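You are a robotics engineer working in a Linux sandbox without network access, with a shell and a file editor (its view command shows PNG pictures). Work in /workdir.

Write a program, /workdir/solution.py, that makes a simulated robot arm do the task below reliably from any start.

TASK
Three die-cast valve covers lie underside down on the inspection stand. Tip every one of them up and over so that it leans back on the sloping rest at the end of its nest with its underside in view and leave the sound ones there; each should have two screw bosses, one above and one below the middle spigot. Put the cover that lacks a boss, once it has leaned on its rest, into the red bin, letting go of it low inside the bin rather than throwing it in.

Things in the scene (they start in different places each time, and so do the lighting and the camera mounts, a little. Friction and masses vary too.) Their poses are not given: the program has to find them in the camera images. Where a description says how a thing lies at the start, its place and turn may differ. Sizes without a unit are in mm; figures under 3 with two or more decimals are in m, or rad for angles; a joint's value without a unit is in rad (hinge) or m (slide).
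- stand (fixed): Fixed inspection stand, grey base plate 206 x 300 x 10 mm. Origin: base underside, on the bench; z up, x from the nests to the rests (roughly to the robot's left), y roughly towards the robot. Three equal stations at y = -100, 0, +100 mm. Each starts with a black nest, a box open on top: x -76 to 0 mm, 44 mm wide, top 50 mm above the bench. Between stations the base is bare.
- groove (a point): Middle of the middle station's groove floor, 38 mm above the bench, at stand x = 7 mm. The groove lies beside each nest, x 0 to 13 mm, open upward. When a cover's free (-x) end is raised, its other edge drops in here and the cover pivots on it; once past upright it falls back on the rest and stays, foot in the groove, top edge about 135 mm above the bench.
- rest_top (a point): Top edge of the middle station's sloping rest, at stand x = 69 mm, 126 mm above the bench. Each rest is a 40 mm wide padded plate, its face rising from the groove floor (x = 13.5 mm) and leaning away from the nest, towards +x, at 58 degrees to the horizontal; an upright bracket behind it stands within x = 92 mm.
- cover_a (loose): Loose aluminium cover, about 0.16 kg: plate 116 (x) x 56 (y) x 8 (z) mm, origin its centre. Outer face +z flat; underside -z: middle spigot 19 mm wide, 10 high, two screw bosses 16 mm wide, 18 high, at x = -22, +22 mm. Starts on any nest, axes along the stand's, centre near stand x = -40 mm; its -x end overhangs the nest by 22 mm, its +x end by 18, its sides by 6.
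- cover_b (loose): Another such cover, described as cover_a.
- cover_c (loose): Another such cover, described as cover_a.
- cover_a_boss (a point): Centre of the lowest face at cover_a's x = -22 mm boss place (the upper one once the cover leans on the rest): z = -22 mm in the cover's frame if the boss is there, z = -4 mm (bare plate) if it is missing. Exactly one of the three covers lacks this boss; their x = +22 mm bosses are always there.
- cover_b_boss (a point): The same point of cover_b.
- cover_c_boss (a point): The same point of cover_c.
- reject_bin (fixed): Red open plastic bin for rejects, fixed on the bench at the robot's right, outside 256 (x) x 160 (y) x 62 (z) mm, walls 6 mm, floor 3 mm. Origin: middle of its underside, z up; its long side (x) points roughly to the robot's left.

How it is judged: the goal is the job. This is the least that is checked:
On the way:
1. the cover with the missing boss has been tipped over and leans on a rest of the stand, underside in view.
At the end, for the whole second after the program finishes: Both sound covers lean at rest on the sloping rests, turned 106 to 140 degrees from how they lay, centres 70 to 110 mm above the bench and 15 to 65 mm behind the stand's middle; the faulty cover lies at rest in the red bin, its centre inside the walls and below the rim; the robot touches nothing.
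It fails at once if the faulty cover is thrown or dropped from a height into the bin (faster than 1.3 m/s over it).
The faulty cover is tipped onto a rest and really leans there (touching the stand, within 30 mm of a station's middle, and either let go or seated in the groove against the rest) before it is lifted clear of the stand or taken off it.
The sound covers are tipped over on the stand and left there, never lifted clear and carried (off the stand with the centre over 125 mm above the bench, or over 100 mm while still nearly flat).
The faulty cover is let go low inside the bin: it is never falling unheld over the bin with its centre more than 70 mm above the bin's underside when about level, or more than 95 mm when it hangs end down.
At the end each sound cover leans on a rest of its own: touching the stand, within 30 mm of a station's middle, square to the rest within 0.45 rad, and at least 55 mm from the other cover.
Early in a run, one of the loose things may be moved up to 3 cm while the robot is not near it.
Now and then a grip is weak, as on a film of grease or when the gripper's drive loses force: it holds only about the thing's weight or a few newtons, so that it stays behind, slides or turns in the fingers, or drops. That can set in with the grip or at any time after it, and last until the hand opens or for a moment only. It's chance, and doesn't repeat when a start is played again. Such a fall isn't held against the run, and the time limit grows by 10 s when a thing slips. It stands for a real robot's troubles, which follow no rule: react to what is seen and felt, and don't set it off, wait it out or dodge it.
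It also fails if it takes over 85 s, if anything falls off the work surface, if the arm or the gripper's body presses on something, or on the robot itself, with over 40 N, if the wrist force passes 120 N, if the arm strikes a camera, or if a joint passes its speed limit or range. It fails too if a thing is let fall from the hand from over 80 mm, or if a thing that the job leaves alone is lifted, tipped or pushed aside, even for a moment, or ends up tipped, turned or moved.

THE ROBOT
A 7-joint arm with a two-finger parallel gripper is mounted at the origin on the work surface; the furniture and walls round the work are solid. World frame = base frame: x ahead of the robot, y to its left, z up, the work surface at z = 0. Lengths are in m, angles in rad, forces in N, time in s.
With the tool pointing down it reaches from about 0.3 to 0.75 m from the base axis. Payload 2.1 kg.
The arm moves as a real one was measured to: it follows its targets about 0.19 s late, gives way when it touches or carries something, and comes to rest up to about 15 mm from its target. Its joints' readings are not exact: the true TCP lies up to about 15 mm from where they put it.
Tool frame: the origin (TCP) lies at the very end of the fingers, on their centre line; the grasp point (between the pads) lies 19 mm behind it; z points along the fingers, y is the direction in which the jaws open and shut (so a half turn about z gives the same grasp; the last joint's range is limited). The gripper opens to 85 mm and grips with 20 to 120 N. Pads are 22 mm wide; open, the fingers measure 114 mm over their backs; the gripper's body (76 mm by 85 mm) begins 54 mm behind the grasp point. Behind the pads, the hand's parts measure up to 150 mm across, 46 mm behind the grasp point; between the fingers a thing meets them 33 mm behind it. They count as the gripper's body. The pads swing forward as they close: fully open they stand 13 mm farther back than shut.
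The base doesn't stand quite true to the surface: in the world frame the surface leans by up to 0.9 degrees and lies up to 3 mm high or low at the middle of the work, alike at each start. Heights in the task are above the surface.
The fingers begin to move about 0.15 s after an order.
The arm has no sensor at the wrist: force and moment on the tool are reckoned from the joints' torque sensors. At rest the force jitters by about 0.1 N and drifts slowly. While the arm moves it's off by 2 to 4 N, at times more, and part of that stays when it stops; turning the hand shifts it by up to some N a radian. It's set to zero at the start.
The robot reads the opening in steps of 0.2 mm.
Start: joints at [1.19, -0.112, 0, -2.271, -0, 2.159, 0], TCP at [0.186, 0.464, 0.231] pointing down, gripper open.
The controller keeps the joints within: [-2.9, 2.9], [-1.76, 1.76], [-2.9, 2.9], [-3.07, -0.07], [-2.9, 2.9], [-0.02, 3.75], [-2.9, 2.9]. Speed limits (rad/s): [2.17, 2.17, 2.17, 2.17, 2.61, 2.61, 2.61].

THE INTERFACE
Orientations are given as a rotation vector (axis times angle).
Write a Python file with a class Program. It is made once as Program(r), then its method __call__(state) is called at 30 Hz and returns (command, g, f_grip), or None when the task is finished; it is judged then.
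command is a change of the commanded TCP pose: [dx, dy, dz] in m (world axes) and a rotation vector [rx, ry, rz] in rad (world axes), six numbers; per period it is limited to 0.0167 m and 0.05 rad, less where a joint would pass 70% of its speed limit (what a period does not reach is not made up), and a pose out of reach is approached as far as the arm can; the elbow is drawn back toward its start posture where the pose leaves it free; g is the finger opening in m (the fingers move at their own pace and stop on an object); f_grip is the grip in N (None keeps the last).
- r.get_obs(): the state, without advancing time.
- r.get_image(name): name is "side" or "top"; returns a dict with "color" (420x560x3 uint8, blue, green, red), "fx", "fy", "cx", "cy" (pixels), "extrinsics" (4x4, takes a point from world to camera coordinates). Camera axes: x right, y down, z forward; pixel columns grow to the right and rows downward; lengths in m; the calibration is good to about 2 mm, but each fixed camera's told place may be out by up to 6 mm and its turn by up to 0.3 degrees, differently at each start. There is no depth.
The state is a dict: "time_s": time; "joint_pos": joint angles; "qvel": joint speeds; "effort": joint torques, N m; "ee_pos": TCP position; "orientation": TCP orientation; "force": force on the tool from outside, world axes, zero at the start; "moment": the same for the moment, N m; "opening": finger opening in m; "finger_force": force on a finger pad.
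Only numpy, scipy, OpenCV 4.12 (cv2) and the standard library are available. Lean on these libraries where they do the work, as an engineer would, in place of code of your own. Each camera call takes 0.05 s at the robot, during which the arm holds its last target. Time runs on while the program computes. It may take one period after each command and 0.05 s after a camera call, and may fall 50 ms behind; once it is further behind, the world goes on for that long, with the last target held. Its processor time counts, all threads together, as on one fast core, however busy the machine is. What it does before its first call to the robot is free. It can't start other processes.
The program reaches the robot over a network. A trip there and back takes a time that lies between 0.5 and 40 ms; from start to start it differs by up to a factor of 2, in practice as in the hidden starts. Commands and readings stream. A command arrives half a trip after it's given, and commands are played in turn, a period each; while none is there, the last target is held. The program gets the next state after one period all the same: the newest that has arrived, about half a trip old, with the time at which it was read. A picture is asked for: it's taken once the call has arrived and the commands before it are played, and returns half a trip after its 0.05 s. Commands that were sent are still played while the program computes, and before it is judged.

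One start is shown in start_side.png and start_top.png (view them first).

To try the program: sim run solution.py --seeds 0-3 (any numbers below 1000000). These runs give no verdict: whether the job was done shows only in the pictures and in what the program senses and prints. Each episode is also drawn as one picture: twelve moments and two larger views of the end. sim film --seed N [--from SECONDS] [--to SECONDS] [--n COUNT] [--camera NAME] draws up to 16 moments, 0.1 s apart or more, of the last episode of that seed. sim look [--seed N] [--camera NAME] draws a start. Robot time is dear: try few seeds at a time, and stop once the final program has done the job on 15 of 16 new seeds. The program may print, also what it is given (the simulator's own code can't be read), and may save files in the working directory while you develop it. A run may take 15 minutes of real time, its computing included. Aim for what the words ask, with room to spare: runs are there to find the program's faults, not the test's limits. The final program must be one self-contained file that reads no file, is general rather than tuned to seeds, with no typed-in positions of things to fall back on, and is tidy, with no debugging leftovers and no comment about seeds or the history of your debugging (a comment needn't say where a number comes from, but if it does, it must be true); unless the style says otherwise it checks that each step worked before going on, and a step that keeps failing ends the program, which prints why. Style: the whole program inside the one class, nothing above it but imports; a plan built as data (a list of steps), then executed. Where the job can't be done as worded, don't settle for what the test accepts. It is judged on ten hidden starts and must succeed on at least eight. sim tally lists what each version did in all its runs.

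View /workdir/start_side.png

View /workdir/start_top.png

```bash
cd /workdir; ls -la; sim --help; sim run --help; sim look --help; sim film --help; nproc; python3 -V
```

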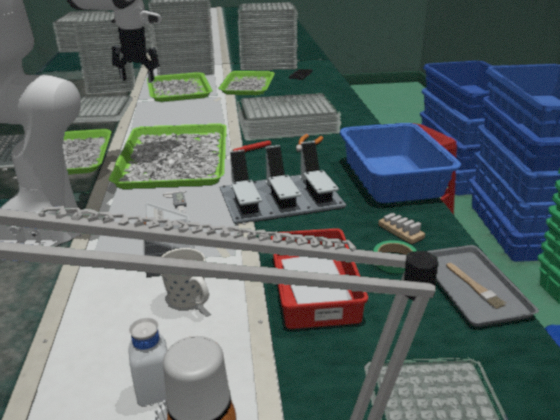

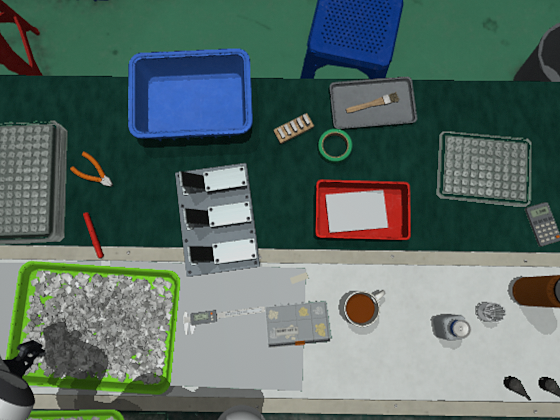

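```text
total 720
drwxr-xr-x  3 agent agent   4096 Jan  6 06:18 .
drwxr-xr-x 23 root  root    4096 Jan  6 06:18 ..
drwxr-xr-x  2 agent agent   4096 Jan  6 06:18 pics
-rw-r--r--  1 agent agent 377922 Jan  1  1970 start_side.png
-rw-r--r--  1 agent agent 343356 Jan  1  1970 start_top.png
usage: sim [-h] {run,look,film,tally} ...

positional arguments:
  {run,look,film,tally}

options:
  -h, --help            show this help message and exit
usage: sim run [-h] [--seeds SEEDS] [--film] program

positional arguments:
  program

options:
  -h, --help     show this help message and exit
  --seeds SEEDS
  --film
usage: sim look [-h] [--seed SEED] [--camera CAMERA]

options:
  -h, --help       show this help message and exit
  --seed SEED
  --camera CAMERA
usage: sim film [-h] [--seed SEED] [--from START] [--to STOP] [--n N]
                [--camera CAMERA]

options:
  -h, --help       show this help message and exit
  --seed SEED
  --from START
  --to STOP
  --n N
  --camera CAMERA
4
Python 3.13.15
```

```bash
cd /workdir; for s in 1 2 3; do sim look --seed $s; done; ls pics; sim tally; python3 -c "
import cv2
a=cv2.imread('start_side.png');b=cv2.imread('start_top.png');print(a.shape)
cv2.imwrite('z.png',cv2.hconcat([cv2.resize(a[120:240,210:360],None,fx=6,fy=6,interpolation=cv2.INTER_CUBIC),cv2.resize(b[160:280,160:280],None,fx=6,fy=6,interpolation=cv2.INTER_CUBIC)]))"; pip list 2>/dev/null
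```

View /workdir/z.png

```text
picture: /workdir/pics/look_1.png
picture: /workdir/pics/look_2.png
picture: /workdir/pics/look_3.png
look_1.png
look_2.png
look_3.png
no runs yet
(420, 560, 3)
```

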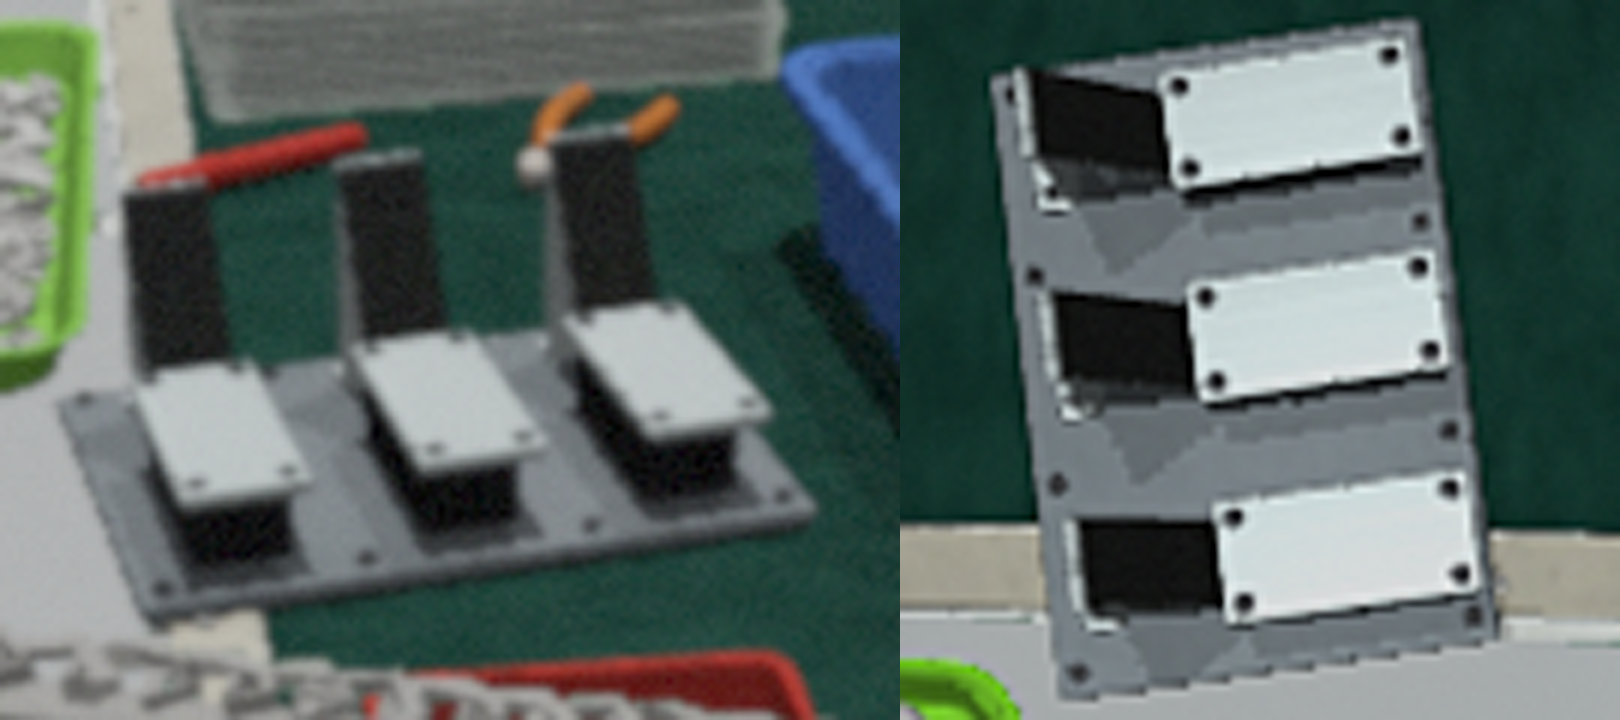

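View /workdir/pics/look_1.png

View /workdir/pics/look_2.png

View /workdir/pics/look_3.png

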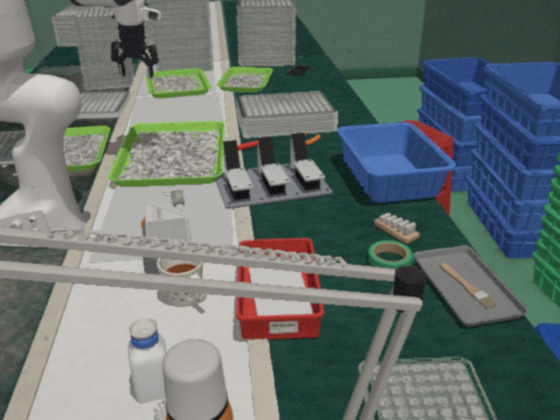

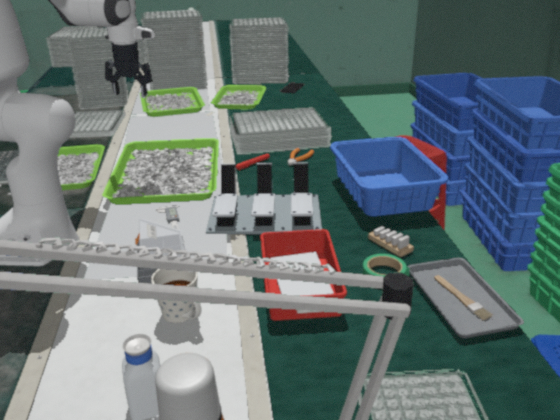

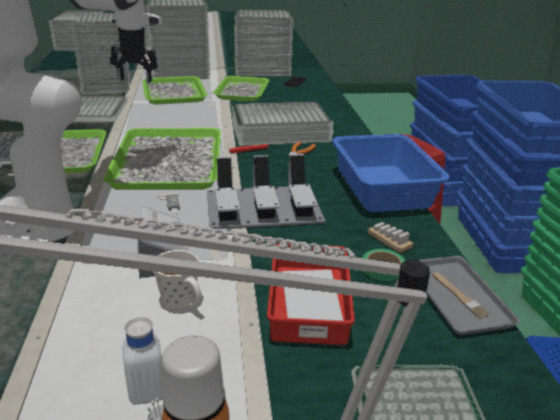

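```bash
cd /workdir; mkdir -p d; cat > probe.py <<'E'
import numpy as np, pickle, time, os
class Program:
    def __init__(s,r): s.r=r
    def __call__(s,st):
        d={n:s.r.get_image(n) for n in('side','top')}; d['st']=st
        k=len([f for f in os.listdir('/workdir/d') if f.startswith('p')])
        pickle.dump(d,open(f'/workdir/d/p{k}.pkl','wb'))
        np.set_printoptions(precision=4,suppress=True)
        print(st)
        for n in('side','top'):
            print({k:v for k,v in d[n].items() if k!='color'}, np.linalg.inv(d[n]['extrinsics'])[:3,3])
        return None
E
sim run probe.py --seeds 0-5; ls d pics
```

```text
seed 0: ran (1.42 s)
  peaks (forces smoothed over 0.04 s; joint_speed as a share of its limit): {'wrist_N': 0.06, 'joint_speed': 0.0}
  printed:
    {'time_s': 0.0, 'joint_pos': array([ 1.19  , -0.1123, -0.0014, -2.2701, -0.    ,  2.1594,  0.    ]), 'qvel': array([-0.0023, -0.0008, -0.0018, -0.    ,  0.0009,  0.0032,  0.0004]), 'effort': array([  0.2436, -26.1132,   0.2819,  22.1485,   0.5701,   2.3528,
            -0.0057]), 'ee_pos': array([0.1866, 0.4643, 0.232 ]), 'orientation': array([-2.6021, -1.7584, -0.002 ]), 'force': array([0., 0., 0.]), 'moment': array([-0.0027, -0.0017, -0.0041]), 'finger_force': 0.0, 'opening': 0.085417}
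    {'fx': 549.7036296636888, 'fy': 549.7036296636888, 'cx': 278.30608400961734, 'cy': 200.6084855127645, 'extrinsics': array([[ 0.9905, -0.1364, -0.0155, -0.5611],
           [-0.0762, -0.4528, -0.8883,  0.0934],
           [ 0.1141,  0.8811, -0.4589,  1.3681],
           [ 0.    ,  0.    ,  0.    ,  1.    ]])} [ 0.4068 -1.2397  0.7021]
    {'fx': 519.7813003204005, 'fy': 519.7813003204005, 'cx': 277.81488224903944, 'cy': 209.1594234691484, 'extrinsics': array([[ 0.0026, -1.    ,  0.0006, -0.064 ],
           [-0.9852, -0.0027, -0.1716,  0.5831],
           [ 0.1716, -0.0002, -0.9852,  1.3561],
           [ 0.    ,  0.    ,  0.    ,  1.    ]])} [ 0.3419 -0.0622  1.4361]
seed 1: ran (1.42 s)
  peaks (forces smoothed over 0.04 s; joint_speed as a share of its limit): {'wrist_N': 0.06, 'joint_speed': 0.0}
  printed:
    {'time_s': 0.0, 'joint_pos': array([ 1.19  , -0.1123, -0.0014, -2.2701,  0.    ,  2.1595, -0.    ]), 'qvel': array([-0.0019,  0.0001,  0.0027,  0.002 ,  0.0012,  0.0014,  0.0011]), 'effort': array([  0.25  , -26.0658,   0.3047,  22.2049,   0.6123,   2.371 ,
            -0.0065]), 'ee_pos': array([0.1866, 0.4644, 0.232 ]), 'orientation': array([-2.602 , -1.7585, -0.0021]), 'force': array([0., 0., 0.]), 'moment': array([ 0.004 , -0.0092,  0.0027]), 'finger_force': 0.0, 'opening': 0.085417}
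    {'fx': 549.7036296636888, 'fy': 549.7036296636888, 'cx': 278.30608400961734, 'cy': 200.6084855127645, 'extrinsics': array([[ 0.9929, -0.119 , -0.0046, -0.5648],
           [-0.0621, -0.4845, -0.8726,  0.0612],
           [ 0.1016,  0.8667, -0.4884,  1.3813],
           [ 0.    ,  0.    ,  0.    ,  1.    ]])} [ 0.4242 -1.2347  0.7254]
    {'fx': 519.7813003204005, 'fy': 519.7813003204005, 'cx': 277.81488224903944, 'cy': 209.1594234691484, 'extrinsics': array([[-0.0191, -0.9998,  0.0019, -0.0691],
           [-0.9888,  0.0186, -0.1481,  0.5514],
           [ 0.1481, -0.0048, -0.989 ,  1.3648],
           [ 0.    ,  0.    ,  0.    ,  1.    ]])} [ 0.3417 -0.0729  1.4316]
seed 2: ran (1.42 s)
  peaks (forces smoothed over 0.04 s; joint_speed as a share of its limit): {'wrist_N': 0.06, 'joint_speed': 0.0}
  printed:
    {'time_s': 0.0, 'joint_pos': array([ 1.19  , -0.1123, -0.0014, -2.2701, -0.    ,  2.1595,  0.    ]), 'qvel': array([ 0.0015,  0.001 ,  0.0015, -0.0017,  0.0009,  0.0002,  0.0004]), 'effort': array([  0.2428, -26.1093,   0.2339,  22.1479,   0.5831,   2.356 ,
            -0.057 ]), 'ee_pos': array([0.1866, 0.4644, 0.232 ]), 'orientation': array([-2.602 , -1.7585, -0.0022]), 'force': array([0., 0., 0.]), 'moment': array([ 0.001 ,  0.0053, -0.0029]), 'finger_force': 0.0, 'opening': 0.085417}
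    {'fx': 549.7036296636888, 'fy': 549.7036296636888, 'cx': 278.30608400961734, 'cy': 200.6084855127645, 'extrinsics': array([[ 0.9919, -0.1268, -0.0096, -0.5761],
           [-0.0661, -0.4501, -0.8905,  0.112 ],
           [ 0.1086,  0.8839, -0.4549,  1.377 ],
           [ 0.    ,  0.    ,  0.    ,  1.    ]])} [ 0.4293 -1.2398  0.7205]
    {'fx': 519.7813003204005, 'fy': 519.7813003204005, 'cx': 277.81488224903944, 'cy': 209.1594234691484, 'extrinsics': array([[-0.029 , -0.9995, -0.0093, -0.0573],
           [-0.9854,  0.0302, -0.1673,  0.5698],
           [ 0.1675,  0.0043, -0.9859,  1.3851],
           [ 0.    ,  0.    ,  0.    ,  1.    ]])} [ 0.3279 -0.0804  1.4603]
seed 3: ran (1.42 s)
  peaks (forces smoothed over 0.04 s; joint_speed as a share of its limit): {'wrist_N': 0.06, 'joint_speed': 0.0}
  printed:
    {'time_s': 0.0, 'joint_pos': array([ 1.19  , -0.1123, -0.0014, -2.2701,  0.    ,  2.1595,  0.    ]), 'qvel': array([ 0.0003,  0.0015, -0.0003, -0.0012, -0.0002, -0.0017,  0.0001]), 'effort': array([  0.2909, -26.0891,   0.2586,  22.1047,   0.5818,   2.3835,
             0.0034]), 'ee_pos': array([0.1866, 0.4644, 0.232 ]), 'orientation': array([-2.6021, -1.7584, -0.002 ]), 'force': array([0., 0., 0.]), 'moment': array([-0.0027, -0.0037, -0.0057]), 'finger_force': 0.0, 'opening': 0.085417}
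    {'fx': 549.7036296636888, 'fy': 549.7036296636888, 'cx': 278.30608400961734, 'cy': 200.6084855127645, 'extrinsics': array([[ 0.992 , -0.1227,  0.0311, -0.5777],
           [-0.0306, -0.4711, -0.8815,  0.0594],
           [ 0.1228,  0.8735, -0.4711,  1.373 ],
           [ 0.    ,  0.    ,  0.    ,  1.    ]])} [ 0.4063 -1.2422  0.7171]
    {'fx': 519.7813003204005, 'fy': 519.7813003204005, 'cx': 277.81488224903944, 'cy': 209.1594234691484, 'extrinsics': array([[-0.0123, -0.9999, -0.006 , -0.0678],
           [-0.9878,  0.0131, -0.1549,  0.5655],
           [ 0.155 ,  0.0041, -0.9879,  1.3849],
           [ 0.    ,  0.    ,  0.    ,  1.    ]])} [ 0.3431 -0.0809  1.4553]
seed 4: ran (1.42 s)
  peaks (forces smoothed over 0.04 s; joint_speed as a share of its limit): {'wrist_N': 0.06, 'joint_speed': 0.0}
  printed:
    {'time_s': 0.0, 'joint_pos': array([ 1.19  , -0.1123, -0.0014, -2.27  ,  0.    ,  2.1595, -0.0001]), 'qvel': array([-0.0006, -0.0009, -0.0009,  0.0005,  0.0007, -0.0008,  0.0001]), 'effort': array([  0.2598, -26.1477,   0.2413,  22.1566,   0.5603,   2.4184,
            -0.0685]), 'ee_pos': array([0.1866, 0.4644, 0.232 ]), 'orientation': array([-2.602 , -1.7585, -0.0021]), 'force': array([0., 0., 0.]), 'moment': array([ 0.0105, -0.0076,  0.0113]), 'finger_force': 0.0, 'opening': 0.085417}
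    {'fx': 549.7036296636888, 'fy': 549.7036296636888, 'cx': 278.30608400961734, 'cy': 200.6084855127645, 'extrinsics': array([[ 0.992 , -0.1239,  0.0247, -0.5807],
           [-0.0366, -0.4693, -0.8823,  0.0767],
           [ 0.1209,  0.8743, -0.4701,  1.3697],
           [ 0.    ,  0.    ,  0.    ,  1.    ]])} [ 0.4133 -1.2335  0.7259]
    {'fx': 519.7813003204005, 'fy': 519.7813003204005, 'cx': 277.81488224903944, 'cy': 209.1594234691484, 'extrinsics': array([[-0.0326, -0.9995,  0.0016, -0.0657],
           [-0.9843,  0.0318, -0.1734,  0.5886],
           [ 0.1733, -0.0072, -0.9849,  1.3464],
           [ 0.    ,  0.    ,  0.    ,  1.    ]])} [ 0.344  -0.0747  1.4282]
seed 5: ran (1.42 s)
  peaks (forces smoothed over 0.04 s; joint_speed as a share of its limit): {'wrist_N': 0.06, 'joint_speed': 0.0}
  printed:
    {'time_s': 0.0, 'joint_pos': array([ 1.19  , -0.1123, -0.0014, -2.2701,  0.    ,  2.1594, -0.0001]), 'qvel': array([-0.0011, -0.0019,  0.0009, -0.    ,  0.0008, -0.0033, -0.0013]), 'effort': array([  0.2796, -26.1592,   0.2847,  22.0829,   0.5517,   2.3443,
             0.0136]), 'ee_pos': array([0.1866, 0.4643, 0.232 ]), 'orientation': array([-2.602 , -1.7585, -0.002 ]), 'force': array([0., 0., 0.]), 'moment': array([-0.0009,  0.0024,  0.0038]), 'finger_force': 0.0, 'opening': 0.085417}
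    {'fx': 549.7036296636888, 'fy': 549.7036296636888, 'cx': 278.30608400961734, 'cy': 200.6084855127645, 'extrinsics': array([[ 0.9943, -0.1063, -0.0126, -0.5562],
           [-0.0598, -0.4539, -0.8891,  0.0934],
           [ 0.0888,  0.8847, -0.4576,  1.3882],
           [ 0.    ,  0.    ,  0.    ,  1.    ]])} [ 0.4353 -1.2449  0.7114]
    {'fx': 519.7813003204005, 'fy': 519.7813003204005, 'cx': 277.81488224903944, 'cy': 209.1594234691484, 'extrinsics': array([[-0.0197, -0.9998, -0.001 , -0.0668],
           [-0.9837,  0.0195, -0.1787,  0.575 ],
           [ 0.1786, -0.0026, -0.9839,  1.3775],
           [ 0.    ,  0.    ,  0.    ,  1.    ]])} [ 0.3182 -0.0745  1.458 ]
6 run
d:
p0.pkl
p1.pkl
p2.pkl
p3.pkl
p4.pkl
p5.pkl

pics:
look_1.png
look_2.png
look_3.png
```

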